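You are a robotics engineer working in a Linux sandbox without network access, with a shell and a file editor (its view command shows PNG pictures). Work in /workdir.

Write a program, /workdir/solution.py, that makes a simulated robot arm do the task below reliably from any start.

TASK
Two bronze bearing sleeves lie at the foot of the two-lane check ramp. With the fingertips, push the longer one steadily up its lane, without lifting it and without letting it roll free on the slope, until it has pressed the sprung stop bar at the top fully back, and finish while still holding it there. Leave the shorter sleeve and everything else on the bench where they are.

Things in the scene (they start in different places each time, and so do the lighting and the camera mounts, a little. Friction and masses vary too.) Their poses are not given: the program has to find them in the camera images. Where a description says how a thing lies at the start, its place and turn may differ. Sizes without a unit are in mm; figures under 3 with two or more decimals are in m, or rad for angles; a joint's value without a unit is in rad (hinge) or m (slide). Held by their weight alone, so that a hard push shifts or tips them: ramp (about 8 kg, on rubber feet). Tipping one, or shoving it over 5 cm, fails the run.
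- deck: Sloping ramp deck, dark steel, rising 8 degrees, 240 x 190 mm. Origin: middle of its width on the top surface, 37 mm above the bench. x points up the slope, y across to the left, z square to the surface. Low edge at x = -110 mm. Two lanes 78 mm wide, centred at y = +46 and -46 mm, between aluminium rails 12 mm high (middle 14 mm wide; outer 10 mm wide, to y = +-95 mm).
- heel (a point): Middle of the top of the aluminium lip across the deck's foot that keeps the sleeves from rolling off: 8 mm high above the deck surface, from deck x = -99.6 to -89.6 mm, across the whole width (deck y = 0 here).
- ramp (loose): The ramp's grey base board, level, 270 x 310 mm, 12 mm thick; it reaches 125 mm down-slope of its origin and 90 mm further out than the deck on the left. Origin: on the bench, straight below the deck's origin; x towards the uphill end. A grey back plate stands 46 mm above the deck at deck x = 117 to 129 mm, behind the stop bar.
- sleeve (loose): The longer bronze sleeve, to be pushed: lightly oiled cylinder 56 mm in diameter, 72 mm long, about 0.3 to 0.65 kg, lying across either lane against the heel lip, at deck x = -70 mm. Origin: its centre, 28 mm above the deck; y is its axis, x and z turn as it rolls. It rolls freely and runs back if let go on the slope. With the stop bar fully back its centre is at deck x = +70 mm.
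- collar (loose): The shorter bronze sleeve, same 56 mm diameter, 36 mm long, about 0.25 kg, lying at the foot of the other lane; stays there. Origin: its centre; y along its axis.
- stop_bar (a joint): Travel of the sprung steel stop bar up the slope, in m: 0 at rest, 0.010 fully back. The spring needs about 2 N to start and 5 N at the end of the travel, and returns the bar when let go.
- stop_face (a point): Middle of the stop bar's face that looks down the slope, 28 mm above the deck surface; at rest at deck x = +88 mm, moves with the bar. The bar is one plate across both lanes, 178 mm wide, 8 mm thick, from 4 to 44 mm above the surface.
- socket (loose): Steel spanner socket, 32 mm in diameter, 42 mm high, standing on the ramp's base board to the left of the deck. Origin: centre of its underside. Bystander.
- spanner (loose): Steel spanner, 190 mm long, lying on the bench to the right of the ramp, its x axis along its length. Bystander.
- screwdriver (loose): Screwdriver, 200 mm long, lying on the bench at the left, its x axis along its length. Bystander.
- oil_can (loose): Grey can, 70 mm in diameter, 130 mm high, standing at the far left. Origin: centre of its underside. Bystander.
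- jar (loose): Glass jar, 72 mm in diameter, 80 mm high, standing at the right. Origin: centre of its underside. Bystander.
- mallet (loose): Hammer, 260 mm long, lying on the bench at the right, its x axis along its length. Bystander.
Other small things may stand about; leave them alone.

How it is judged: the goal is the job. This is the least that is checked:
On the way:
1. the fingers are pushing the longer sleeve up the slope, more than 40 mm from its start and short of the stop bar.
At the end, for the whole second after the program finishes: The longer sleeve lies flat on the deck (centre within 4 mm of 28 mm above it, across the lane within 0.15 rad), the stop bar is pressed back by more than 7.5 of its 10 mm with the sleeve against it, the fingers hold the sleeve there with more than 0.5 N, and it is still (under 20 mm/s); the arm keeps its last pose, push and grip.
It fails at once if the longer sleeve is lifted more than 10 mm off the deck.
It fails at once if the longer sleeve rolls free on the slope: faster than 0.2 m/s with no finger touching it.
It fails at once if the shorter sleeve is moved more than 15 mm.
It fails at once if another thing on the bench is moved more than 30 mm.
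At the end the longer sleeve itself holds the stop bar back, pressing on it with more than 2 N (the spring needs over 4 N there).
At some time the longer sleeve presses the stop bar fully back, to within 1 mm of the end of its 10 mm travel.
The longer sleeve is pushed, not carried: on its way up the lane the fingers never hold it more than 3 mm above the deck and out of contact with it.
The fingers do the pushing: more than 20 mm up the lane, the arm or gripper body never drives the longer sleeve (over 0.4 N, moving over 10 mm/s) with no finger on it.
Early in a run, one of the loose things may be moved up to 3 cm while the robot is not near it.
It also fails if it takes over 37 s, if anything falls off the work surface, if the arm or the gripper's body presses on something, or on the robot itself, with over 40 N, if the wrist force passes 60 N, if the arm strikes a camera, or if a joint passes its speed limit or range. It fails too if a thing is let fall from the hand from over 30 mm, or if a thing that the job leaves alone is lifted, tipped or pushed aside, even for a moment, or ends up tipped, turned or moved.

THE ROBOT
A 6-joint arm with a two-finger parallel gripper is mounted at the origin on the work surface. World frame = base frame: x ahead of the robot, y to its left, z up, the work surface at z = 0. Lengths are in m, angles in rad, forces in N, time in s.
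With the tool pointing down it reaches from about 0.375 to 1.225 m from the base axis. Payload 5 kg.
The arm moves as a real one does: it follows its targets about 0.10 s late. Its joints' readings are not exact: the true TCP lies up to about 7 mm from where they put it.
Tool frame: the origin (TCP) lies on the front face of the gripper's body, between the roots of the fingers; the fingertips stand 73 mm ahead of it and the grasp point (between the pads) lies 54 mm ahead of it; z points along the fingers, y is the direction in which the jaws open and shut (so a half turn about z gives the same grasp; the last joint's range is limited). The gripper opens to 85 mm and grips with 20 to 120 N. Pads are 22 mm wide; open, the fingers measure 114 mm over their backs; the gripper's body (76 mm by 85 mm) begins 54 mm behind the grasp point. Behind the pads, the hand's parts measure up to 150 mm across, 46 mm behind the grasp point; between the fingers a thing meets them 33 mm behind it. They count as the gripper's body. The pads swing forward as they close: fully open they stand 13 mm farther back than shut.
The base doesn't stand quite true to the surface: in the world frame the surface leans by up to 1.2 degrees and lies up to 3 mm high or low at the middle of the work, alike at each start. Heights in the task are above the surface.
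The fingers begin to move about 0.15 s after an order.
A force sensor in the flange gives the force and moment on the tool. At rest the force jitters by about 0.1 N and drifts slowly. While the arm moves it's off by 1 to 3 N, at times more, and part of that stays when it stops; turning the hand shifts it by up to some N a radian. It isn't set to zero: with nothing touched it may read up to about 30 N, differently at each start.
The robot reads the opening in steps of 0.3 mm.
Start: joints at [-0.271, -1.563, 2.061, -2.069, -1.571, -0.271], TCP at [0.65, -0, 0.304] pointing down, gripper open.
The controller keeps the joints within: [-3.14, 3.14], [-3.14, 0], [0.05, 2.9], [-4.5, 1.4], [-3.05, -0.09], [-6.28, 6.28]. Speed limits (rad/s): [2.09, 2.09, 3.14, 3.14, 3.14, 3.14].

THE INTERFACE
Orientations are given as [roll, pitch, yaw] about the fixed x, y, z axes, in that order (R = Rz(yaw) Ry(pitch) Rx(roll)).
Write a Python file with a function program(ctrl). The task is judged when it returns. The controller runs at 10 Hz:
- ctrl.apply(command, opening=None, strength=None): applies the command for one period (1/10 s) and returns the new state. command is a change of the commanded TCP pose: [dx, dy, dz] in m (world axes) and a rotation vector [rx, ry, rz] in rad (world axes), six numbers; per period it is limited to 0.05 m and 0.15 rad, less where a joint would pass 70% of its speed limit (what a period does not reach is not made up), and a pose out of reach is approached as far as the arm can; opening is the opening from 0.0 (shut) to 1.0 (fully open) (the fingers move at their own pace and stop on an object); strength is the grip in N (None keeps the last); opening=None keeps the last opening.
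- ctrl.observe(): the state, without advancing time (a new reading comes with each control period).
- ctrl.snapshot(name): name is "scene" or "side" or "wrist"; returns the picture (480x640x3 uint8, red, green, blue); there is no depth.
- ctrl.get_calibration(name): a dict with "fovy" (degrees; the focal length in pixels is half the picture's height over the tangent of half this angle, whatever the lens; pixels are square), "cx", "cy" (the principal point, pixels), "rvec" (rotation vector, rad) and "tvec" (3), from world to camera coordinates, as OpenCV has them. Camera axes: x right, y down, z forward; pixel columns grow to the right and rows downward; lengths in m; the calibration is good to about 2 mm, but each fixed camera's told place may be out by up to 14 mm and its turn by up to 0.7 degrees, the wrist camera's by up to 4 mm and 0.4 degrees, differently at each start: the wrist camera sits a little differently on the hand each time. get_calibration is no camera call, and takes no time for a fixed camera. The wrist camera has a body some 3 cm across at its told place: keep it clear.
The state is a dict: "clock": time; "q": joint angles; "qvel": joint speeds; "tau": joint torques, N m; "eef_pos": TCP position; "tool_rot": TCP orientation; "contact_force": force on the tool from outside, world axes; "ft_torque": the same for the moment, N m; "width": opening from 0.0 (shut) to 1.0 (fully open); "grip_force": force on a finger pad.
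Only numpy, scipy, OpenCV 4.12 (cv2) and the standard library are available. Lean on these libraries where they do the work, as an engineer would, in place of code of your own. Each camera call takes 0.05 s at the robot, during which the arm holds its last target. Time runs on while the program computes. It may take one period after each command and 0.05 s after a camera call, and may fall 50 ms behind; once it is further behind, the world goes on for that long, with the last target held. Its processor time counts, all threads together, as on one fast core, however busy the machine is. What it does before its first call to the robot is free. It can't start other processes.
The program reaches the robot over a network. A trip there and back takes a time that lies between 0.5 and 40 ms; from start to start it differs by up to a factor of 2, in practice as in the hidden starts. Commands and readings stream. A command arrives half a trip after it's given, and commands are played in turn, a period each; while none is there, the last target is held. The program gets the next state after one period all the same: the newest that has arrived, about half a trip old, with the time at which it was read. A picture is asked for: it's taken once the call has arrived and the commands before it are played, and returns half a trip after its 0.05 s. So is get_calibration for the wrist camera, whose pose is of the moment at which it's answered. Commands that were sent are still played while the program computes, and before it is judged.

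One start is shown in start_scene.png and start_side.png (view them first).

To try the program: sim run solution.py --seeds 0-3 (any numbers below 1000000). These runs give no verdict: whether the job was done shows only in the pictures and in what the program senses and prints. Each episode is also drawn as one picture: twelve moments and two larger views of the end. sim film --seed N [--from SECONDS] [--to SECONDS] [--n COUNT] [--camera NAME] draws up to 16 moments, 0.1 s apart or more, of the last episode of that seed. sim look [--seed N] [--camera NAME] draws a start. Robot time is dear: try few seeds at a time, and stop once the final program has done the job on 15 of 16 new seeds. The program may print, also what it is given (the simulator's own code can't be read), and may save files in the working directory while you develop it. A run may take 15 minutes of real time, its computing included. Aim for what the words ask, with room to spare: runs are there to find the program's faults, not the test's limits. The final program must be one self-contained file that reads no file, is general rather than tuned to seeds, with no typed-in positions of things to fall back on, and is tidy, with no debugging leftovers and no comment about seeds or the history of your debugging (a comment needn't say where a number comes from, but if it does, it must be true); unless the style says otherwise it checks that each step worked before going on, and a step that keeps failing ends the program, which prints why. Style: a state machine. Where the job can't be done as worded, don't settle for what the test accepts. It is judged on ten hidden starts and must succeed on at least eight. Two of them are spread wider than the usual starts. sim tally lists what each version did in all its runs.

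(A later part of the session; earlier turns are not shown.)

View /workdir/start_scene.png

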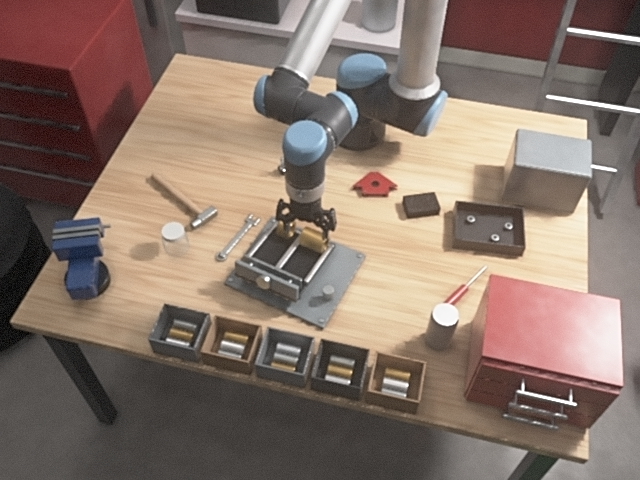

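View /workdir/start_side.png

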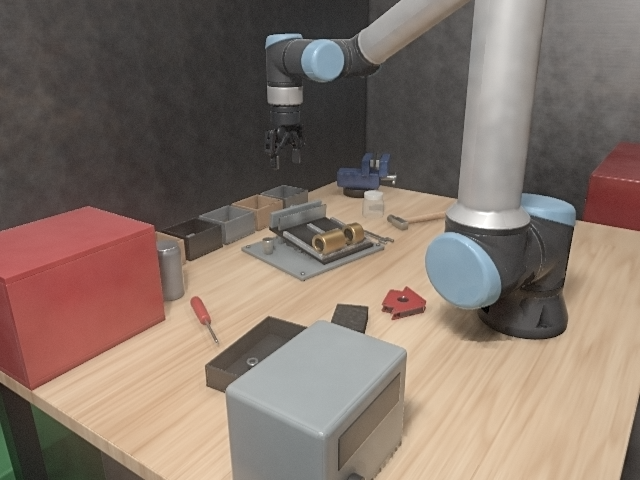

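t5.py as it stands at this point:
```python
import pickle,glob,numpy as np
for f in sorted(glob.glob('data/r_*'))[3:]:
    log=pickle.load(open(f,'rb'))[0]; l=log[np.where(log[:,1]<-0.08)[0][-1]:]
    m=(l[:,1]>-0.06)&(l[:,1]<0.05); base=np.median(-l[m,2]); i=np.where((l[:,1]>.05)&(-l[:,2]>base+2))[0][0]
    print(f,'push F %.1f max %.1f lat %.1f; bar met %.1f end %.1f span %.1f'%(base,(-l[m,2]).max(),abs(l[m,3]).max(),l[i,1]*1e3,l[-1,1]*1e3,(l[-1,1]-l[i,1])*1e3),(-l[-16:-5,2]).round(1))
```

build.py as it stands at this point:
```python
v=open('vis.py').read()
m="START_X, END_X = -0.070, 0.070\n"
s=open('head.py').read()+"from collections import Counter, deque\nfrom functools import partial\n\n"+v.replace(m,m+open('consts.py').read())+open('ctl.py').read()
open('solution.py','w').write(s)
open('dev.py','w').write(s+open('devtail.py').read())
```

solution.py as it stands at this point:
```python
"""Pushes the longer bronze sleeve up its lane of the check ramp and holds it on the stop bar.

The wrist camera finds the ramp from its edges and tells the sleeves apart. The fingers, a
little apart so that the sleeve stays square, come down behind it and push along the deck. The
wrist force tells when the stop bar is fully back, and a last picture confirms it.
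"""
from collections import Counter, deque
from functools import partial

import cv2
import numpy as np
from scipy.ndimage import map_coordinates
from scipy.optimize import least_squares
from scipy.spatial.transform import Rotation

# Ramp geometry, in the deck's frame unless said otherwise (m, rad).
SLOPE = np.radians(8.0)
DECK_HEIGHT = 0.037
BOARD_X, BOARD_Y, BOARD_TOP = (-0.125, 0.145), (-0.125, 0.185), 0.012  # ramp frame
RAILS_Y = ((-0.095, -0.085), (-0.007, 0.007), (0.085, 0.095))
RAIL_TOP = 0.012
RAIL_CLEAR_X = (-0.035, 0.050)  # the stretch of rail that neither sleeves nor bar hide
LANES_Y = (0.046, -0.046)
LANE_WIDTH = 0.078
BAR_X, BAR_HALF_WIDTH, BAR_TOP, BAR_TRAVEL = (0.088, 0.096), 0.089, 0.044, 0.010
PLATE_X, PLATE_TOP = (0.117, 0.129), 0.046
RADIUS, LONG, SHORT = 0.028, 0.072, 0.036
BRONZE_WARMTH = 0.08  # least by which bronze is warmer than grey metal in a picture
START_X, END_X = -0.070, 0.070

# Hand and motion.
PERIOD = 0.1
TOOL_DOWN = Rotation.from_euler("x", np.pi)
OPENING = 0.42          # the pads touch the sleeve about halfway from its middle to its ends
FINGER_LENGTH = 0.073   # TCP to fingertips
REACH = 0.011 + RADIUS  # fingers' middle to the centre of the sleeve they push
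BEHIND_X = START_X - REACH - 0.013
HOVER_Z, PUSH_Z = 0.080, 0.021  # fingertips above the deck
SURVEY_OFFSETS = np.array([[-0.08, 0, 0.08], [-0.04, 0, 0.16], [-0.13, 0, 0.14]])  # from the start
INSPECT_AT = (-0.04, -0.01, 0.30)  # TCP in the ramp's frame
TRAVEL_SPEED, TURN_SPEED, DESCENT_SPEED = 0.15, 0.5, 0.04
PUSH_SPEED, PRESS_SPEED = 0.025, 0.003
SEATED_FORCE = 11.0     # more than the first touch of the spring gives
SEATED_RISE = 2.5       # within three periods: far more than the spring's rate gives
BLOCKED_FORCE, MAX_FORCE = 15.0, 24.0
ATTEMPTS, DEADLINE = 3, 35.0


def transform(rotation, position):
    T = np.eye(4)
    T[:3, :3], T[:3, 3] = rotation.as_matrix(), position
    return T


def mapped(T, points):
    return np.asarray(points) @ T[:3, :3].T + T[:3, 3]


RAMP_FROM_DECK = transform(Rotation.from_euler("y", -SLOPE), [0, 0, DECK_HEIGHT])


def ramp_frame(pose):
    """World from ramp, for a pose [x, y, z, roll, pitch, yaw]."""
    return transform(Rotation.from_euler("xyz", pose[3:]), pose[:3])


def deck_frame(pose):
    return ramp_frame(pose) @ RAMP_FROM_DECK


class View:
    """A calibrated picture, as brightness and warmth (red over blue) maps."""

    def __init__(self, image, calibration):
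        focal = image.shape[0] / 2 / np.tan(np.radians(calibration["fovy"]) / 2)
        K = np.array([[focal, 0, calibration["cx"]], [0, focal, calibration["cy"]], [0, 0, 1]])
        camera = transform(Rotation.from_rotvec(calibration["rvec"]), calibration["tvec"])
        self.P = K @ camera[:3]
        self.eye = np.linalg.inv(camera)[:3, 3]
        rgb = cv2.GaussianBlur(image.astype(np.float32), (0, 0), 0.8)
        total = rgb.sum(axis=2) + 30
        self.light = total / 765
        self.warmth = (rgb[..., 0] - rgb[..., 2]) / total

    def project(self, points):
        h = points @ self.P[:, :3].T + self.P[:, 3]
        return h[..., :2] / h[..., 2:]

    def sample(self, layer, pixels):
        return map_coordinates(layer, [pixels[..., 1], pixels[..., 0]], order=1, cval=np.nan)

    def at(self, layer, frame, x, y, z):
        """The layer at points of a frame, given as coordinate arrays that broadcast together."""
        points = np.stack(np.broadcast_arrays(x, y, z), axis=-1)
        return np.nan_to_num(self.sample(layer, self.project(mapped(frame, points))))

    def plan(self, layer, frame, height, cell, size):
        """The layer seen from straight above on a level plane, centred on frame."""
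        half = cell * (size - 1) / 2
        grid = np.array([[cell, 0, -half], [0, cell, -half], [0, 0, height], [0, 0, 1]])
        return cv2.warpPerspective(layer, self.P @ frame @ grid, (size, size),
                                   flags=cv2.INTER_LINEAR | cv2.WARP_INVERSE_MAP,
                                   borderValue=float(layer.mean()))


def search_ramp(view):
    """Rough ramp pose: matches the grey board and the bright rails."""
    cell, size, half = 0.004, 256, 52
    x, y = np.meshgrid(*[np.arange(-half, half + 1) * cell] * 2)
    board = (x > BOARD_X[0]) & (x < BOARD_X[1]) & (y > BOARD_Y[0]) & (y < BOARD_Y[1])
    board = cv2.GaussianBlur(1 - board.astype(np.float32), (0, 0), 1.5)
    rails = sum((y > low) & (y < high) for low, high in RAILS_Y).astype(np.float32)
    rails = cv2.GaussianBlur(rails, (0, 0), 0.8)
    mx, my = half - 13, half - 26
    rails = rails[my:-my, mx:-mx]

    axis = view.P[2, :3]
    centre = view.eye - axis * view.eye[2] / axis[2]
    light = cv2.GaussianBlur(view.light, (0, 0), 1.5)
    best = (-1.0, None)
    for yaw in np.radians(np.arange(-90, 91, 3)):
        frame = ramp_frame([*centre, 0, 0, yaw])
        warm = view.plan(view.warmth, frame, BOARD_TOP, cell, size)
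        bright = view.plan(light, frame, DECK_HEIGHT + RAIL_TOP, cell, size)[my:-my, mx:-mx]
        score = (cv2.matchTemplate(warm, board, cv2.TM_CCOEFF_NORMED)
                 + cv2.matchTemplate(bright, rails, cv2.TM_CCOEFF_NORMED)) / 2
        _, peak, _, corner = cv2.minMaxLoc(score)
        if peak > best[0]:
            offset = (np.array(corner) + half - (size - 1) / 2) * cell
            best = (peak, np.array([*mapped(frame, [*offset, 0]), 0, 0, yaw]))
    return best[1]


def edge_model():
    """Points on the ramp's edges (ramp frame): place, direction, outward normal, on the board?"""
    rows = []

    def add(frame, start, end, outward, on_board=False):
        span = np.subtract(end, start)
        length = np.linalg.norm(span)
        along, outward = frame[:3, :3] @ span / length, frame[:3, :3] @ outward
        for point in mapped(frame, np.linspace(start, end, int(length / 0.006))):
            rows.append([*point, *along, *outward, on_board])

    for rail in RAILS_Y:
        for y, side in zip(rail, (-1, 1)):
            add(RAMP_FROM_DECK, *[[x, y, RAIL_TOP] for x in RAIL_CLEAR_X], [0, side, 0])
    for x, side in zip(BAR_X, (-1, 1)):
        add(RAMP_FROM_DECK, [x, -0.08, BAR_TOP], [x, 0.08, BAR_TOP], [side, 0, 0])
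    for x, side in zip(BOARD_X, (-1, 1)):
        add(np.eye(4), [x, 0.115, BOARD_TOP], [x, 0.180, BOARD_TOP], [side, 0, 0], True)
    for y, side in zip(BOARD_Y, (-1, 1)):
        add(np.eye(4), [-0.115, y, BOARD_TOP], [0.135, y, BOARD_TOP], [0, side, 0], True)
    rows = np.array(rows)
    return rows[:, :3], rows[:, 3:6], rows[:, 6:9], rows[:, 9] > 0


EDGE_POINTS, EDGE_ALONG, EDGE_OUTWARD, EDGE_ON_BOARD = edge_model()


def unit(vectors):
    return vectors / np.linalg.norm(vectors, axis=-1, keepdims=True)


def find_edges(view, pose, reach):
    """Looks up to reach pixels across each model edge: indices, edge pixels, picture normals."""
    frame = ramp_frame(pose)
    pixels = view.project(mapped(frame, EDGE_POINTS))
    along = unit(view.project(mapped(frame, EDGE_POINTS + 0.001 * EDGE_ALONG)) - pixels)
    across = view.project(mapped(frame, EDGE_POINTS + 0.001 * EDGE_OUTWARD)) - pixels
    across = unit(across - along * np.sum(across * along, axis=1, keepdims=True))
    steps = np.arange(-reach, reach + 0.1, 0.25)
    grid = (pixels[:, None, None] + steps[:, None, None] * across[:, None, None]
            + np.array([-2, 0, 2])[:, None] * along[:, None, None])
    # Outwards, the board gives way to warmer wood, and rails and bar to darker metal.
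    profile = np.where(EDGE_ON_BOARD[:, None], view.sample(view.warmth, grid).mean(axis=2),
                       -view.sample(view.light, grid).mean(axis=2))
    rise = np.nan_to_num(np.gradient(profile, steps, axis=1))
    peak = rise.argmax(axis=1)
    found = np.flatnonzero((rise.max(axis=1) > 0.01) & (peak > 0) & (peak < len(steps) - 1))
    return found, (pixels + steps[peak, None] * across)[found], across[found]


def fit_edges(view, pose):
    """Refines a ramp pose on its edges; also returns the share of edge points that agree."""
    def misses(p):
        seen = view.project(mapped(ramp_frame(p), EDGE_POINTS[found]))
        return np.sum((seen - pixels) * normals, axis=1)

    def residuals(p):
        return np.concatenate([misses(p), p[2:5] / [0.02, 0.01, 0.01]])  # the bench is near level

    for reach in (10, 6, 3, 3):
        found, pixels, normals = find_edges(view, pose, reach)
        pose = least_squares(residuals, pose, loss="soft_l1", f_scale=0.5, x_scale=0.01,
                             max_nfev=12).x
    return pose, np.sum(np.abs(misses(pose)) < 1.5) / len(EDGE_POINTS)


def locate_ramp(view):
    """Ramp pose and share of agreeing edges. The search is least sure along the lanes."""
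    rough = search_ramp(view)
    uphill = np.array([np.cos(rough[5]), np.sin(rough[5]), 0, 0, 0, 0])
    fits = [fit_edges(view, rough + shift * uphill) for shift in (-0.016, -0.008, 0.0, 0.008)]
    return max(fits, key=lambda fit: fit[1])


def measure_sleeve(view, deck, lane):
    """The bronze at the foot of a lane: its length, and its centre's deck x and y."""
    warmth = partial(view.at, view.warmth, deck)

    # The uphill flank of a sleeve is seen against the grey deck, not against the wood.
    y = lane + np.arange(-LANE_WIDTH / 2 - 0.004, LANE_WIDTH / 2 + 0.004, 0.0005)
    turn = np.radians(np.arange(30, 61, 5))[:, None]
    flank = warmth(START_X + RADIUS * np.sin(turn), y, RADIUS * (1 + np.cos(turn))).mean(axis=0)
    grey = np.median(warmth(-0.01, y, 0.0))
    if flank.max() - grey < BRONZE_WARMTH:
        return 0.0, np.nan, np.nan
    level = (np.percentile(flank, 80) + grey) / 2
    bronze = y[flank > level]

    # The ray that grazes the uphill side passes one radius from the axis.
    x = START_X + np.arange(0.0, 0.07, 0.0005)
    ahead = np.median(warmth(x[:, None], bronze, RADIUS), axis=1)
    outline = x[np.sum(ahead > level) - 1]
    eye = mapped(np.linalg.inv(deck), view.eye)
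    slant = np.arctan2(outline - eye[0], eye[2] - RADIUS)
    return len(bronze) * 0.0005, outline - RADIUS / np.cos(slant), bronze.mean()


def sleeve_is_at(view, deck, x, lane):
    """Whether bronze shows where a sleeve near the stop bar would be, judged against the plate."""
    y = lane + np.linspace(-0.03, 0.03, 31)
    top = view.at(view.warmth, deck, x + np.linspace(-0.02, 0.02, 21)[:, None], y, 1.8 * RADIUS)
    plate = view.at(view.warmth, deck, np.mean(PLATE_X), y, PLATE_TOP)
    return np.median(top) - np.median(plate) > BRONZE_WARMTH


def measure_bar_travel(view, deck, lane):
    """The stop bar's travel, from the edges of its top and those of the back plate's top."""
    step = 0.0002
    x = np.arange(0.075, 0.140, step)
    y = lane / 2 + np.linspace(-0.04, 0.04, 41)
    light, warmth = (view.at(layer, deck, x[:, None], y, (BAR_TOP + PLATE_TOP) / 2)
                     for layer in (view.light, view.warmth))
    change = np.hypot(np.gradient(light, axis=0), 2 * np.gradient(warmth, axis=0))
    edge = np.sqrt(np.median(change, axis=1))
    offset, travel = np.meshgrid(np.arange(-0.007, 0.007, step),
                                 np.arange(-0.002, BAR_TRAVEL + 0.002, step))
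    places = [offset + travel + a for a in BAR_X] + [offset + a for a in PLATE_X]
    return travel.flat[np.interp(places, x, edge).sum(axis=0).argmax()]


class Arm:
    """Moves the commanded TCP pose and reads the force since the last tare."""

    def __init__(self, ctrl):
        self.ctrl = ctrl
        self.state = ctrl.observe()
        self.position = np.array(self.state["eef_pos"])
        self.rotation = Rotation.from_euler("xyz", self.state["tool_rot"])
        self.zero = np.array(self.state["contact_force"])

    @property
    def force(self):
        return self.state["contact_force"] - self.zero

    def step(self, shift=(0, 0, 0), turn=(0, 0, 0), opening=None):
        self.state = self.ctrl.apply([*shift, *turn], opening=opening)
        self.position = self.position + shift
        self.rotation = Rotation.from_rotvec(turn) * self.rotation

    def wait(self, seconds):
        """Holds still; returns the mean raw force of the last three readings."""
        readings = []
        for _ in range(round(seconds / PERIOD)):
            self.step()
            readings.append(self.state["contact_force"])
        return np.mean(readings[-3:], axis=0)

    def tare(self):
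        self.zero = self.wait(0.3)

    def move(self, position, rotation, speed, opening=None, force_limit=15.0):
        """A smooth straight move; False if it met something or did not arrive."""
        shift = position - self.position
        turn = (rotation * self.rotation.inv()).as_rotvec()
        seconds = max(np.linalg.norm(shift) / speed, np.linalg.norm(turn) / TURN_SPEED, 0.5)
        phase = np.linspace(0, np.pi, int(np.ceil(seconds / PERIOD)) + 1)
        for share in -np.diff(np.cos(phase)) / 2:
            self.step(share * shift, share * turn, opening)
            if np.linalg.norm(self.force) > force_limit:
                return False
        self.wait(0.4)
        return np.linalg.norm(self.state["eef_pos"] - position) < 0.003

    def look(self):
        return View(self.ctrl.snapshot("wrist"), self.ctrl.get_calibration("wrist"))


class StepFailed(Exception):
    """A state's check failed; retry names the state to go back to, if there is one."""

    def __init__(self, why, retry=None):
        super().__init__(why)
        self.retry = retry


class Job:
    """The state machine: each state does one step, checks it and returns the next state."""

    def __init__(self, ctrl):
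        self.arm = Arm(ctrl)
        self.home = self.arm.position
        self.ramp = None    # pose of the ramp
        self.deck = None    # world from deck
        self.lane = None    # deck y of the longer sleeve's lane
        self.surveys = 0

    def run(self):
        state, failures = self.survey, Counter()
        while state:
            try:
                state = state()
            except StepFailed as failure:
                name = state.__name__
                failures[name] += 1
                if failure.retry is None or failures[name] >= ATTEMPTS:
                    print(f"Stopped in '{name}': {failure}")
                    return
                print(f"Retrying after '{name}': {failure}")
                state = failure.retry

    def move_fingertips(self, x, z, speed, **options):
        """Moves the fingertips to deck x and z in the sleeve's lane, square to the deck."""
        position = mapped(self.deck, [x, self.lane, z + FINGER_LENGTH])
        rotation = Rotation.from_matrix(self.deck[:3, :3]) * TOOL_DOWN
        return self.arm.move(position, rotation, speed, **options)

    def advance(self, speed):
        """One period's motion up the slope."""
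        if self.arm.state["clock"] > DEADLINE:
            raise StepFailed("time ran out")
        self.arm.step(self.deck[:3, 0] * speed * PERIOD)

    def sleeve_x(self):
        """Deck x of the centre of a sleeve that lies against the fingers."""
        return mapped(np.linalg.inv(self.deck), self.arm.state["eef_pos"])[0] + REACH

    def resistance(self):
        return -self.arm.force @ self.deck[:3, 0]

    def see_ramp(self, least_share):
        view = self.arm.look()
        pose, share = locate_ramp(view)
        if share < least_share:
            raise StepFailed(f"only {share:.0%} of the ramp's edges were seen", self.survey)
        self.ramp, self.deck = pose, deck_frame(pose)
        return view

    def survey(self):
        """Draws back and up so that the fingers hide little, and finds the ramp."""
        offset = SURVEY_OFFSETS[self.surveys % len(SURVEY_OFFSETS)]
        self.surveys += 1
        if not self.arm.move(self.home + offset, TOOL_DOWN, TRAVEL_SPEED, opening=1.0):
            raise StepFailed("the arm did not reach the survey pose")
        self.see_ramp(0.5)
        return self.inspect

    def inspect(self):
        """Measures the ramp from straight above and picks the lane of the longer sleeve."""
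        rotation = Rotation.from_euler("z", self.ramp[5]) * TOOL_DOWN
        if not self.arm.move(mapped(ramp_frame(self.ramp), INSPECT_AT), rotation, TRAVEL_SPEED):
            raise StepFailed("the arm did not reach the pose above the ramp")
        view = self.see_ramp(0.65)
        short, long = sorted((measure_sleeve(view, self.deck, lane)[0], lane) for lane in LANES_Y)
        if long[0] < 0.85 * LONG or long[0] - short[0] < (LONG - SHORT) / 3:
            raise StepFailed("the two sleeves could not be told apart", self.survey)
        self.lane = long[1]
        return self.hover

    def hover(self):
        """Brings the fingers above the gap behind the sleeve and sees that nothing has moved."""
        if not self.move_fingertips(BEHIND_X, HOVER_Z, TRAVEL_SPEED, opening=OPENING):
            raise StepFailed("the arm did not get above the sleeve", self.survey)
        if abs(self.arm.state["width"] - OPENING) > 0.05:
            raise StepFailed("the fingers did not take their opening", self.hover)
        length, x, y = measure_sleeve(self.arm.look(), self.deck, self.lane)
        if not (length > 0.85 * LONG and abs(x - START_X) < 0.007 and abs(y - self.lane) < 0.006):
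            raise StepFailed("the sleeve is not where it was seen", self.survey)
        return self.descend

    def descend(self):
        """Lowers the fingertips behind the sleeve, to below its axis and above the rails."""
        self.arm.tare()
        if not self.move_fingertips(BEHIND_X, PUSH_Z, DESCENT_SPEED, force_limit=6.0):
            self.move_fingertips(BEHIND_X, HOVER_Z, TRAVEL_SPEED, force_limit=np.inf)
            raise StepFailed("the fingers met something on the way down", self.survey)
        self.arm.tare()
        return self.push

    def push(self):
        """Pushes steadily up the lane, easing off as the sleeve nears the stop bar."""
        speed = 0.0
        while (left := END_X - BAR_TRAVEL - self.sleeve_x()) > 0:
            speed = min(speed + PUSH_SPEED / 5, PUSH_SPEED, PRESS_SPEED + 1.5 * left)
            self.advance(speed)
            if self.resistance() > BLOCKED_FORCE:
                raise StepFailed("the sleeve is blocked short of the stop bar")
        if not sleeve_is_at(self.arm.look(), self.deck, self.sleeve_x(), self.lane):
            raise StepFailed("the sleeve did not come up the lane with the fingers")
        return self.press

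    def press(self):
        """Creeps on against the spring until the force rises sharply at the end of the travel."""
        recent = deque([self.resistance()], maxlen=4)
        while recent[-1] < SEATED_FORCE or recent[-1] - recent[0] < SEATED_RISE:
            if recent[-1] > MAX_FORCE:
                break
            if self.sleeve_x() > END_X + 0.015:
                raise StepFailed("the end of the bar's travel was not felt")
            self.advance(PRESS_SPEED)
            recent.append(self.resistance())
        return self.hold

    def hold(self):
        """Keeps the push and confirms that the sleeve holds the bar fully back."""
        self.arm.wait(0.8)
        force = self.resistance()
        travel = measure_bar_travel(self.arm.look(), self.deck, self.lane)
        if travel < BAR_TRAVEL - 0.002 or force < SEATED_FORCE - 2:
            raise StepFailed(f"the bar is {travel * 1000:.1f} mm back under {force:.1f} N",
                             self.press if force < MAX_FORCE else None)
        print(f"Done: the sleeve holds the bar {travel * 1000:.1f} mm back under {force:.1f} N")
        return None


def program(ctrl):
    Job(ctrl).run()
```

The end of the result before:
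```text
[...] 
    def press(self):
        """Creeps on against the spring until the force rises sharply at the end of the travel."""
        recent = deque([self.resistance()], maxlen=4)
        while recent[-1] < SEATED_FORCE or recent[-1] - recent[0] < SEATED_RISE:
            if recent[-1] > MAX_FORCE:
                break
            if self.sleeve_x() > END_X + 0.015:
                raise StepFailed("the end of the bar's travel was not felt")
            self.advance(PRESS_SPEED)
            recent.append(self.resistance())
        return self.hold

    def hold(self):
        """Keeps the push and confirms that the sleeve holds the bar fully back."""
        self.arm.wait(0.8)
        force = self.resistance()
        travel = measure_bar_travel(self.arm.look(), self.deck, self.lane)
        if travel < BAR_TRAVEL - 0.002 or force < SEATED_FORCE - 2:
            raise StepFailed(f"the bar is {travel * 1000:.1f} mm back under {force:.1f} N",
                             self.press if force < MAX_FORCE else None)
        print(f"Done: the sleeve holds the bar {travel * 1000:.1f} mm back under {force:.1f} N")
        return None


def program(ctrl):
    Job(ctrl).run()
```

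```bash
cd /workdir; sim run dev.py --seeds 7; python3 t5.py | tail -1; cat > t6.py <<'E'
from solution import *
import pickle,glob
from scipy.signal import find_peaks
o=[]
for f in sorted(glob.glob('data/r_*')):
    log,pics,ramp,lane=pickle.load(open(f,'rb')); d=deck_frame(ramp); v=View(*pics[-1][:2])
    x=np.arange(.085,.14,.0001); y=lane/2+np.linspace(-.04,.04,161)
    l,w=(v.at(a,d,x[:,None],y,.045) for a in (v.light,v.warmth))
    e=np.median(np.hypot(np.gradient(l,axis=0),2*np.gradient(w,axis=0)),axis=1)
    p=find_peaks(e,prominence=.0012)[0]; print(f,round(measure_bar_travel(v,d,lane)*1e3,1),[(round(x[i]*1e3,1).item(),int(e[i]*1e3)) for i in p])
    o.append((l*255).clip(0,255).astype('uint8')[::-1])
cv2.imwrite('/tmp/o.png',np.hstack(o))
E
python3 t6.py
```

View /tmp/o.png

```text
seed 7: ran (19.96 s, 0.44 s of it while the program computed)
  peaks (forces smoothed over 0.04 s; joint_speed as a share of its limit): {'wrist_N': 15.55, 'joint_speed': 0.18}
  printed:
    Done: the sleeve holds the bar 8.0 mm back under 14.8 N
    ramp [ 0.5874  0.0135 -0.0068 -0.0056  0.0207 -0.1819] lane -0.046 end x 0.07106771650411789 F 14.832798486132095
seed 7 drawn, picture: /workdir/pics/film_17_7.png
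1 run
data/r_008.pkl push F 1.4 max 2.1 lat 0.8; bar met 60.4 end 71.1 span 10.7 [ 8.1  7.9  8.   8.2  8.3  8.4 10.8 13.  14.4 14.9 14.9]
data/r_000.pkl 11.2 [(86.8, 2), (93.3, 7), (99.3, 72), (99.9, 18), (100.6, 3), (101.2, 9), (102.2, 13), (102.8, 11), (104.0, 5), (104.7, 6), (105.3, 6), (106.3, 37), (107.7, 13), (111.0, 4), (112.8, 4), (115.1, 2), (115.8, 4), (116.9, 45), (118.1, 5), (118.6, 9), (119.8, 11), (129.7, 20), (130.6, 15), (135.1, 2)]
data/r_001.pkl 10.0 [(86.1, 6), (86.8, 5), (88.1, 3), (90.5, 3), (91.8, 4), (92.5, 15), (94.7, 5), (98.6, 79), (99.7, 18), (100.8, 15), (101.6, 7), (103.9, 13), (104.6, 7), (105.5, 42), (107.0, 23), (109.7, 4), (110.3, 10), (110.9, 4), (111.5, 5), (112.1, 10), (112.7, 4), (114.2, 3), (115.9, 41), (117.4, 21), (118.2, 3), (118.8, 11), (119.4, 6), (128.8, 26), (129.6, 21), (134.3, 2), (135.9, 2)]
data/r_002.pkl 9.2 [(87.2, 9), (89.1, 3), (90.5, 3), (91.6, 4), (92.6, 15), (94.2, 7), (98.8, 45), (100.4, 6), (101.0, 7), (101.9, 5), (102.6, 6), (104.7, 3), (105.8, 41), (107.5, 6), (110.3, 5), (110.9, 6), (111.5, 3), (112.1, 3), (112.7, 7), (113.3, 4), (115.7, 14), (117.6, 29), (119.1, 14), (129.1, 14), (129.9, 36), (134.5, 3)]
data/r_003.pkl 9.8 [(88.1, 3), (91.2, 12), (97.1, 75), (98.9, 2), (99.7, 10), (100.7, 7), (101.2, 7), (101.9, 9), (102.8, 8), (103.5, 9), (104.3, 63), (108.2, 6), (110.3, 5), (110.9, 3), (113.6, 26), (115.4, 4), (116.5, 17), (117.7, 26), (118.3, 12), (127.9, 20), (128.7, 16), (133.3, 4), (135.1, 3), (138.5, 5)]
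data/r_004.pkl 9.6 [(87.8, 2), (90.5, 3), (91.2, 3), (93.2, 9), (99.0, 74), (99.7, 30), (101.6, 6), (102.2, 7), (102.9, 5), (103.8, 4), (104.4, 3), (106.9, 42), (109.6, 7), (111.7, 4), (114.7, 8), (117.1, 7), (118.5, 12), (119.4, 12), (120.6, 2), (129.7, 15), (130.5, 30)]
data/r_005.pkl 9.4 [(86.0, 17), (86.7, 6), (87.3, 4), (89.6, 4), (92.2, 11), (95.5, 18), (97.1, 9), (97.8, 57), (98.4, 52), (99.4, 4), (100.7, 1), (102.3, 12), (103.3, 12), (105.5, 44), (109.9, 8), (111.7, 6), (112.3, 3), (114.7, 24), (116.2, 11), (117.4, 11), (118.6, 27), (127.7, 3), (129.4, 27), (134.3, 3)]
data/r_006.pkl 9.4 [(88.2, 4), (93.7, 4), (100.1, 50), (100.7, 10), (101.7, 2), (103.0, 11), (103.7, 9), (104.7, 3), (105.6, 2), (107.5, 23), (108.5, 10), (111.9, 5), (113.8, 5), (117.1, 9), (118.0, 6), (119.2, 10), (120.4, 8), (130.5, 14), (131.3, 18), (136.1, 2)]
data/r_007.pkl 9.4 [(85.4, 2), (86.1, 3), (89.4, 3), (91.7, 12), (98.0, 58), (98.9, 5), (100.5, 2), (101.4, 3), (102.4, 3), (103.0, 5), (104.0, 5), (105.1, 40), (107.7, 4), (108.3, 3), (110.7, 3), (114.0, 8), (116.9, 21), (118.4, 12), (128.2, 18), (129.0, 23), (133.8, 6), (137.2, 3)]
data/r_008.pkl 8.0 [(85.7, 5), (86.7, 8), (89.0, 11), (90.2, 4), (91.1, 9), (92.8, 18), (95.5, 13), (96.5, 6), (98.5, 52), (99.2, 53), (103.3, 1), (105.9, 15), (106.5, 73), (110.5, 8), (112.4, 6), (113.0, 4), (115.4, 25), (117.0, 11), (118.1, 7), (118.6, 8), (119.6, 30), (128.9, 16), (129.7, 19), (130.6, 29), (135.2, 6)]
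```

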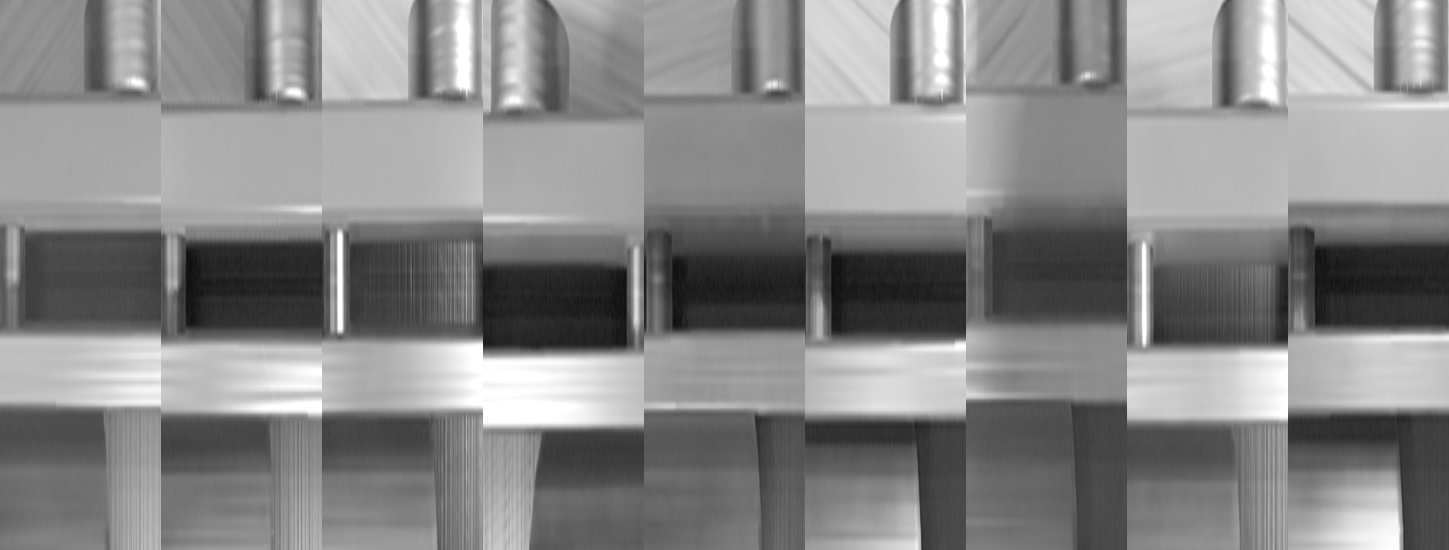

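```bash
cd /workdir; python3 - <<'E'
s=open('vis.py').read()
s=s.replace("BAR_X, BAR_HALF_WIDTH, BAR_TOP, BAR_TRAVEL = (0.088, 0.096), 0.089, 0.044, 0.010","BAR_X, BAR_TOP, BAR_TRAVEL = (0.088, 0.096), 0.044, 0.010")
s=s.replace('''"""The stop bar's travel, from the edges of its top and those of the back plate's top."""''','''"""The stop bar's travel, to about 2 mm, from the top edges of the bar and the back plate."""''')
open('vis.py','w').write(s)
s=open('ctl.py').read()
s=s.replace('''        self.surveys = 0
''','''        self.surveys = 0
        self.trace = []     # (sleeve x, resistance) on the way up
''')
s=s.replace('''* speed * PERIOD)

    def sleeve_x''','''* speed * PERIOD)
        self.trace.append((self.sleeve_x(), self.resistance()))

    def felt_travel(self):
        """How far the sleeve has come since the spring began to resist."""
        x, force = np.transpose(self.trace)
        on_slope = np.median(force[np.abs(x) < 0.04])
        return x[-1] - x[force < on_slope + SPRING_STEP].max()

    def sleeve_x''')
a=s.index('        travel = measure_bar');b=s.index('        return None\n\n\ndef program')
s=s[:a]+'''        felt = self.felt_travel()
        seen = measure_bar_travel(self.arm.look(), self.deck, self.lane)
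        report = f"bar travel {felt * 1000:.1f} mm felt, {seen * 1000:.1f} mm seen, {force:.1f} N"
        if felt < 0.9 * BAR_TRAVEL or seen < 0.7 * BAR_TRAVEL or force < SEATED_FORCE - 2:
            raise StepFailed(f"the bar is not fully back ({report})",
                             self.press if force < MAX_FORCE else None)
        print(f"Done: the sleeve holds the bar back ({report})")
'''+s[b:]
open('ctl.py','w').write(s)
s=open('consts.py').read()
s=s.replace("SEATED_FORCE =","SPRING_STEP = 1.5       # less than the spring's preload\nSEATED_FORCE =")
open('consts.py','w').write(s)
E
python3 build.py; awk 'length>100' solution.py; sim run solution.py --seeds 2000-2007 | grep -v drawn
```

```text
seed 2000: ran (19.25 s, 0.45 s of it while the program computed)
  peaks (forces smoothed over 0.04 s; joint_speed as a share of its limit): {'wrist_N': 14.55, 'joint_speed': 0.18}
  printed:
    Done: the sleeve holds the bar back (bar travel 10.7 mm felt, 9.6 mm seen, 13.5 N)
seed 2001: ran (20.9 s, 0.49 s of it while the program computed)
  peaks (forces smoothed over 0.04 s; joint_speed as a share of its limit): {'wrist_N': 16.99, 'joint_speed': 0.25}
  printed:
    Done: the sleeve holds the bar back (bar travel 10.5 mm felt, 9.2 mm seen, 15.9 N)
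seed 2002: ran (18.87 s, 0.45 s of it while the program computed)
  peaks (forces smoothed over 0.04 s; joint_speed as a share of its limit): {'wrist_N': 16.08, 'joint_speed': 0.18}
  printed:
    Done: the sleeve holds the bar back (bar travel 11.5 mm felt, 9.0 mm seen, 15.5 N)
seed 2003: ran (20.72 s, 0.45 s of it while the program computed)
  peaks (forces smoothed over 0.04 s; joint_speed as a share of its limit): {'wrist_N': 15.04, 'joint_speed': 0.18}
  printed:
    Done: the sleeve holds the bar back (bar travel 10.6 mm felt, 9.2 mm seen, 14.0 N)
seed 2004: ran (19.83 s, 0.46 s of it while the program computed)
  peaks (forces smoothed over 0.04 s; joint_speed as a share of its limit): {'wrist_N': 16.88, 'joint_speed': 0.18}
  printed:
    Done: the sleeve holds the bar back (bar travel 10.8 mm felt, 9.6 mm seen, 15.6 N)
seed 2005: ran (19.27 s, 0.49 s of it while the program computed)
  peaks (forces smoothed over 0.04 s; joint_speed as a share of its limit): {'wrist_N': 16.73, 'joint_speed': 0.23}
  printed:
    Done: the sleeve holds the bar back (bar travel 11.0 mm felt, 9.2 mm seen, 15.8 N)
seed 2006: ran (20.49 s, 0.5 s of it while the program computed)
  peaks (forces smoothed over 0.04 s; joint_speed as a share of its limit): {'wrist_N': 16.02, 'joint_speed': 0.18}
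  printed:
    Done: the sleeve holds the bar back (bar travel 10.7 mm felt, 9.4 mm seen, 14.9 N)
seed 2007: ran (20.21 s, 0.43 s of it while the program computed)
  peaks (forces smoothed over 0.04 s; joint_speed as a share of its limit): {'wrist_N': 15.95, 'joint_speed': 0.18}
  printed:
    Done: the sleeve holds the bar back (bar travel 10.7 mm felt, 9.4 mm seen, 15.5 N)
8 run
```

```bash
cd /workdir; sim run solution.py --seeds 2008-2015 | grep -v drawn; sim tally; python3 - <<'E'
import cv2,glob,numpy as np
F=[glob.glob(f'pics/film_*_{s}.png')[0] for s in range(2000,2016)]
I=[cv2.resize(cv2.imread(f)[675:],None,fx=.55,fy=.55,interpolation=cv2.INTER_AREA) for f in F]
I+= [0*I[0]]*2
cv2.imwrite('/tmp/o.png',np.vstack([np.hstack(I[i:i+3]) for i in range(0,18,3)]))
E
sim film --seed 2009 --from 6 --to 19 --n 12 --camera wrist
```

View /tmp/o.png

```text
seed 2008: ran (20.93 s, 0.77 s of it while the program computed)
  peaks (forces smoothed over 0.04 s; joint_speed as a share of its limit): {'wrist_N': 15.95, 'joint_speed': 0.24}
  printed:
    Done: the sleeve holds the bar back (bar travel 10.7 mm felt, 9.4 mm seen, 14.8 N)
seed 2009: ran (21.29 s, 0.51 s of it while the program computed)
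  peaks (forces smoothed over 0.04 s; joint_speed as a share of its limit): {'wrist_N': 15.68, 'joint_speed': 0.18}
  printed:
    Done: the sleeve holds the bar back (bar travel 10.8 mm felt, 7.8 mm seen, 14.6 N)
seed 2010: ran (20.33 s, 0.42 s of it while the program computed)
  peaks (forces smoothed over 0.04 s; joint_speed as a share of its limit): {'wrist_N': 14.92, 'joint_speed': 0.19}
  printed:
    Done: the sleeve holds the bar back (bar travel 10.7 mm felt, 9.4 mm seen, 14.2 N)
seed 2011: ran (19.17 s, 0.5 s of it while the program computed)
  peaks (forces smoothed over 0.04 s; joint_speed as a share of its limit): {'wrist_N': 15.26, 'joint_speed': 0.18}
  printed:
    Done: the sleeve holds the bar back (bar travel 11.5 mm felt, 8.4 mm seen, 14.4 N)
seed 2012: ran (20.73 s, 0.41 s of it while the program computed)
  peaks (forces smoothed over 0.04 s; joint_speed as a share of its limit): {'wrist_N': 14.95, 'joint_speed': 0.19}
  printed:
    Done: the sleeve holds the bar back (bar travel 10.6 mm felt, 9.8 mm seen, 14.2 N)
seed 2013: ran (19.67 s, 0.42 s of it while the program computed)
  peaks (forces smoothed over 0.04 s; joint_speed as a share of its limit): {'wrist_N': 15.15, 'joint_speed': 0.22}
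  printed:
    Done: the sleeve holds the bar back (bar travel 11.0 mm felt, 9.0 mm seen, 14.5 N)
seed 2014: ran (19.54 s, 0.4 s of it while the program computed)
  peaks (forces smoothed over 0.04 s; joint_speed as a share of its limit): {'wrist_N': 13.98, 'joint_speed': 0.18}
  printed:
    Done: the sleeve holds the bar back (bar travel 10.9 mm felt, 9.0 mm seen, 13.2 N)
seed 2015: ran (20.39 s, 0.55 s of it while the program computed)
  peaks (forces smoothed over 0.04 s; joint_speed as a share of its limit): {'wrist_N': 15.02, 'joint_speed': 0.22}
  printed:
    Done: the sleeve holds the bar back (bar travel 10.6 mm felt, 8.6 mm seen, 14.5 N)
8 run
version 1, collect.py: 6 runs, on seeds 0-5; peak wrist force 1 N, highest fall 0 mm, largest shift of a thing to be left alone 0 mm
version 2, dev.py: 3 runs, on seeds 0-2; peak wrist force 33 N, highest fall 0 mm, largest shift of a thing to be left alone 0 mm
version 3, reach.py: 1 runs, on seeds 0; peak wrist force 2 N, highest fall 0 mm, largest shift of a thing to be left alone 0 mm
version 4, dev.py: 6 runs, on seeds 7,109,113,123,129,133; peak wrist force 19 N, highest fall 0 mm, largest shift of a thing to be left alone 0 mm
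version 5, fault.py: 1 runs, on seeds 7; peak wrist force 13 N, highest fall 0 mm, largest shift of a thing to be left alone 0 mm
version 6, solution.py as it stands: 16 runs, on seeds 2000-2015; peak wrist force 17 N, highest fall 0 mm, largest shift of a thing to be left alone 0 mm
picture: /workdir/pics/part_0_2009.png
```

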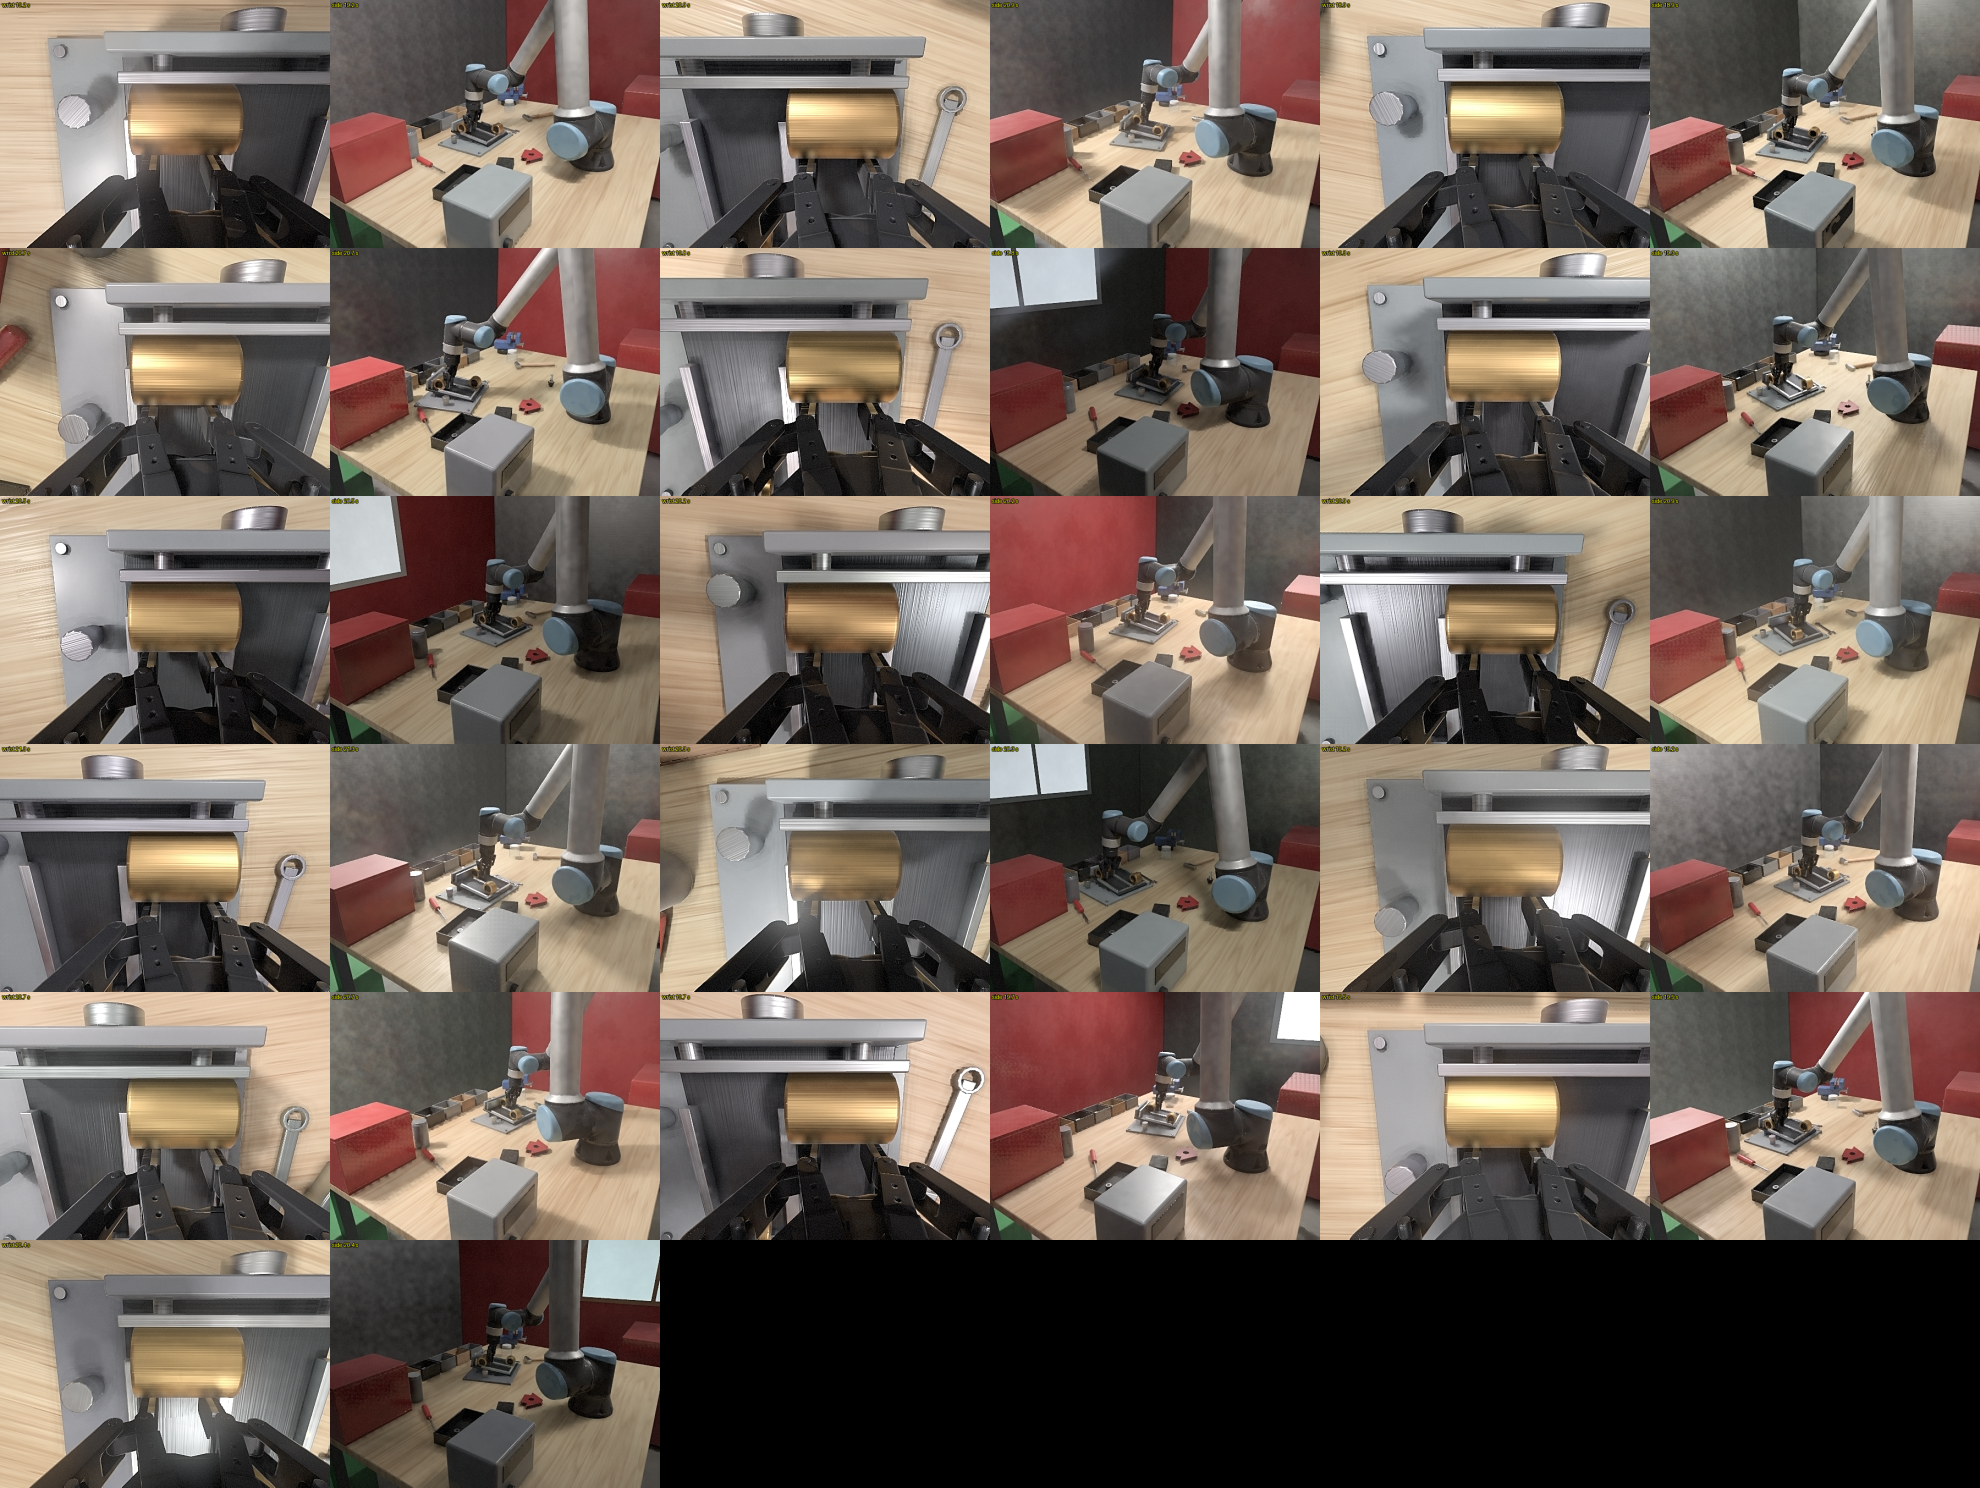

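View /workdir/pics/part_0_2009.png

```bash
cd /workdir; mkdir -p dev; mv collect.py vis.py head.py ctl.py consts.py build.py devtail.py dev.py fault.py reach.py plot.py t?.py looks.txt data dev/; rm -rf __pycache__; ls; grep -nE "open\(|pickle|seed" solution.py
```

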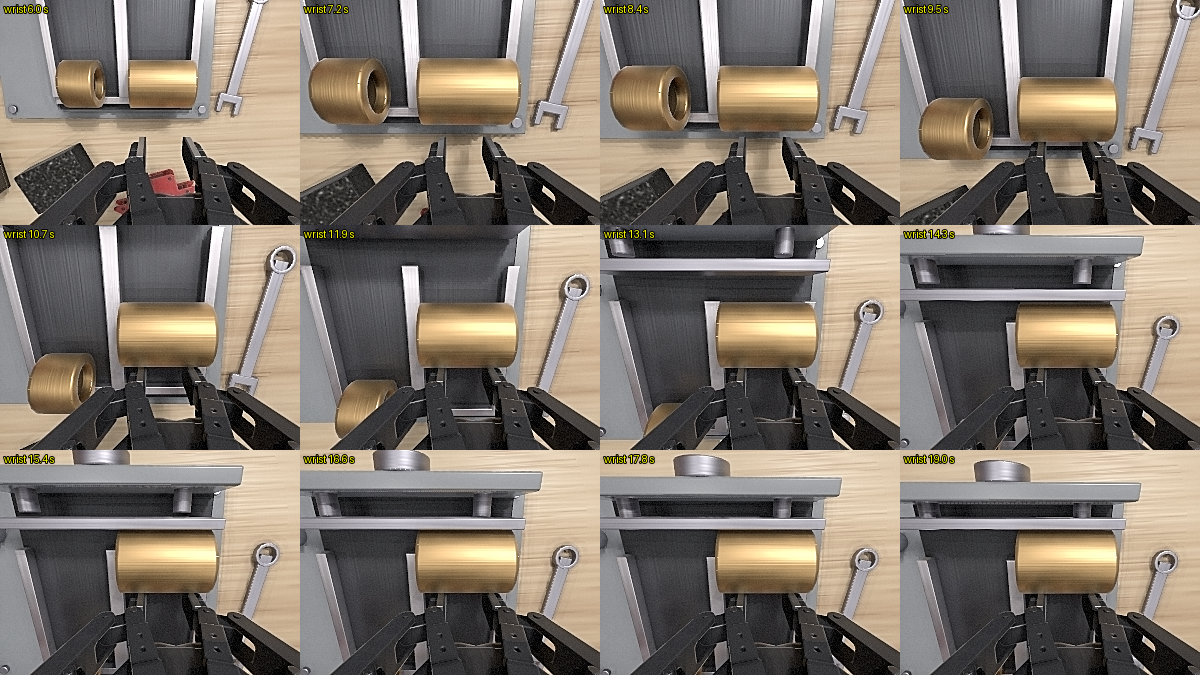

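```text
dev
pics
solution.py
start_scene.png
start_side.png
```

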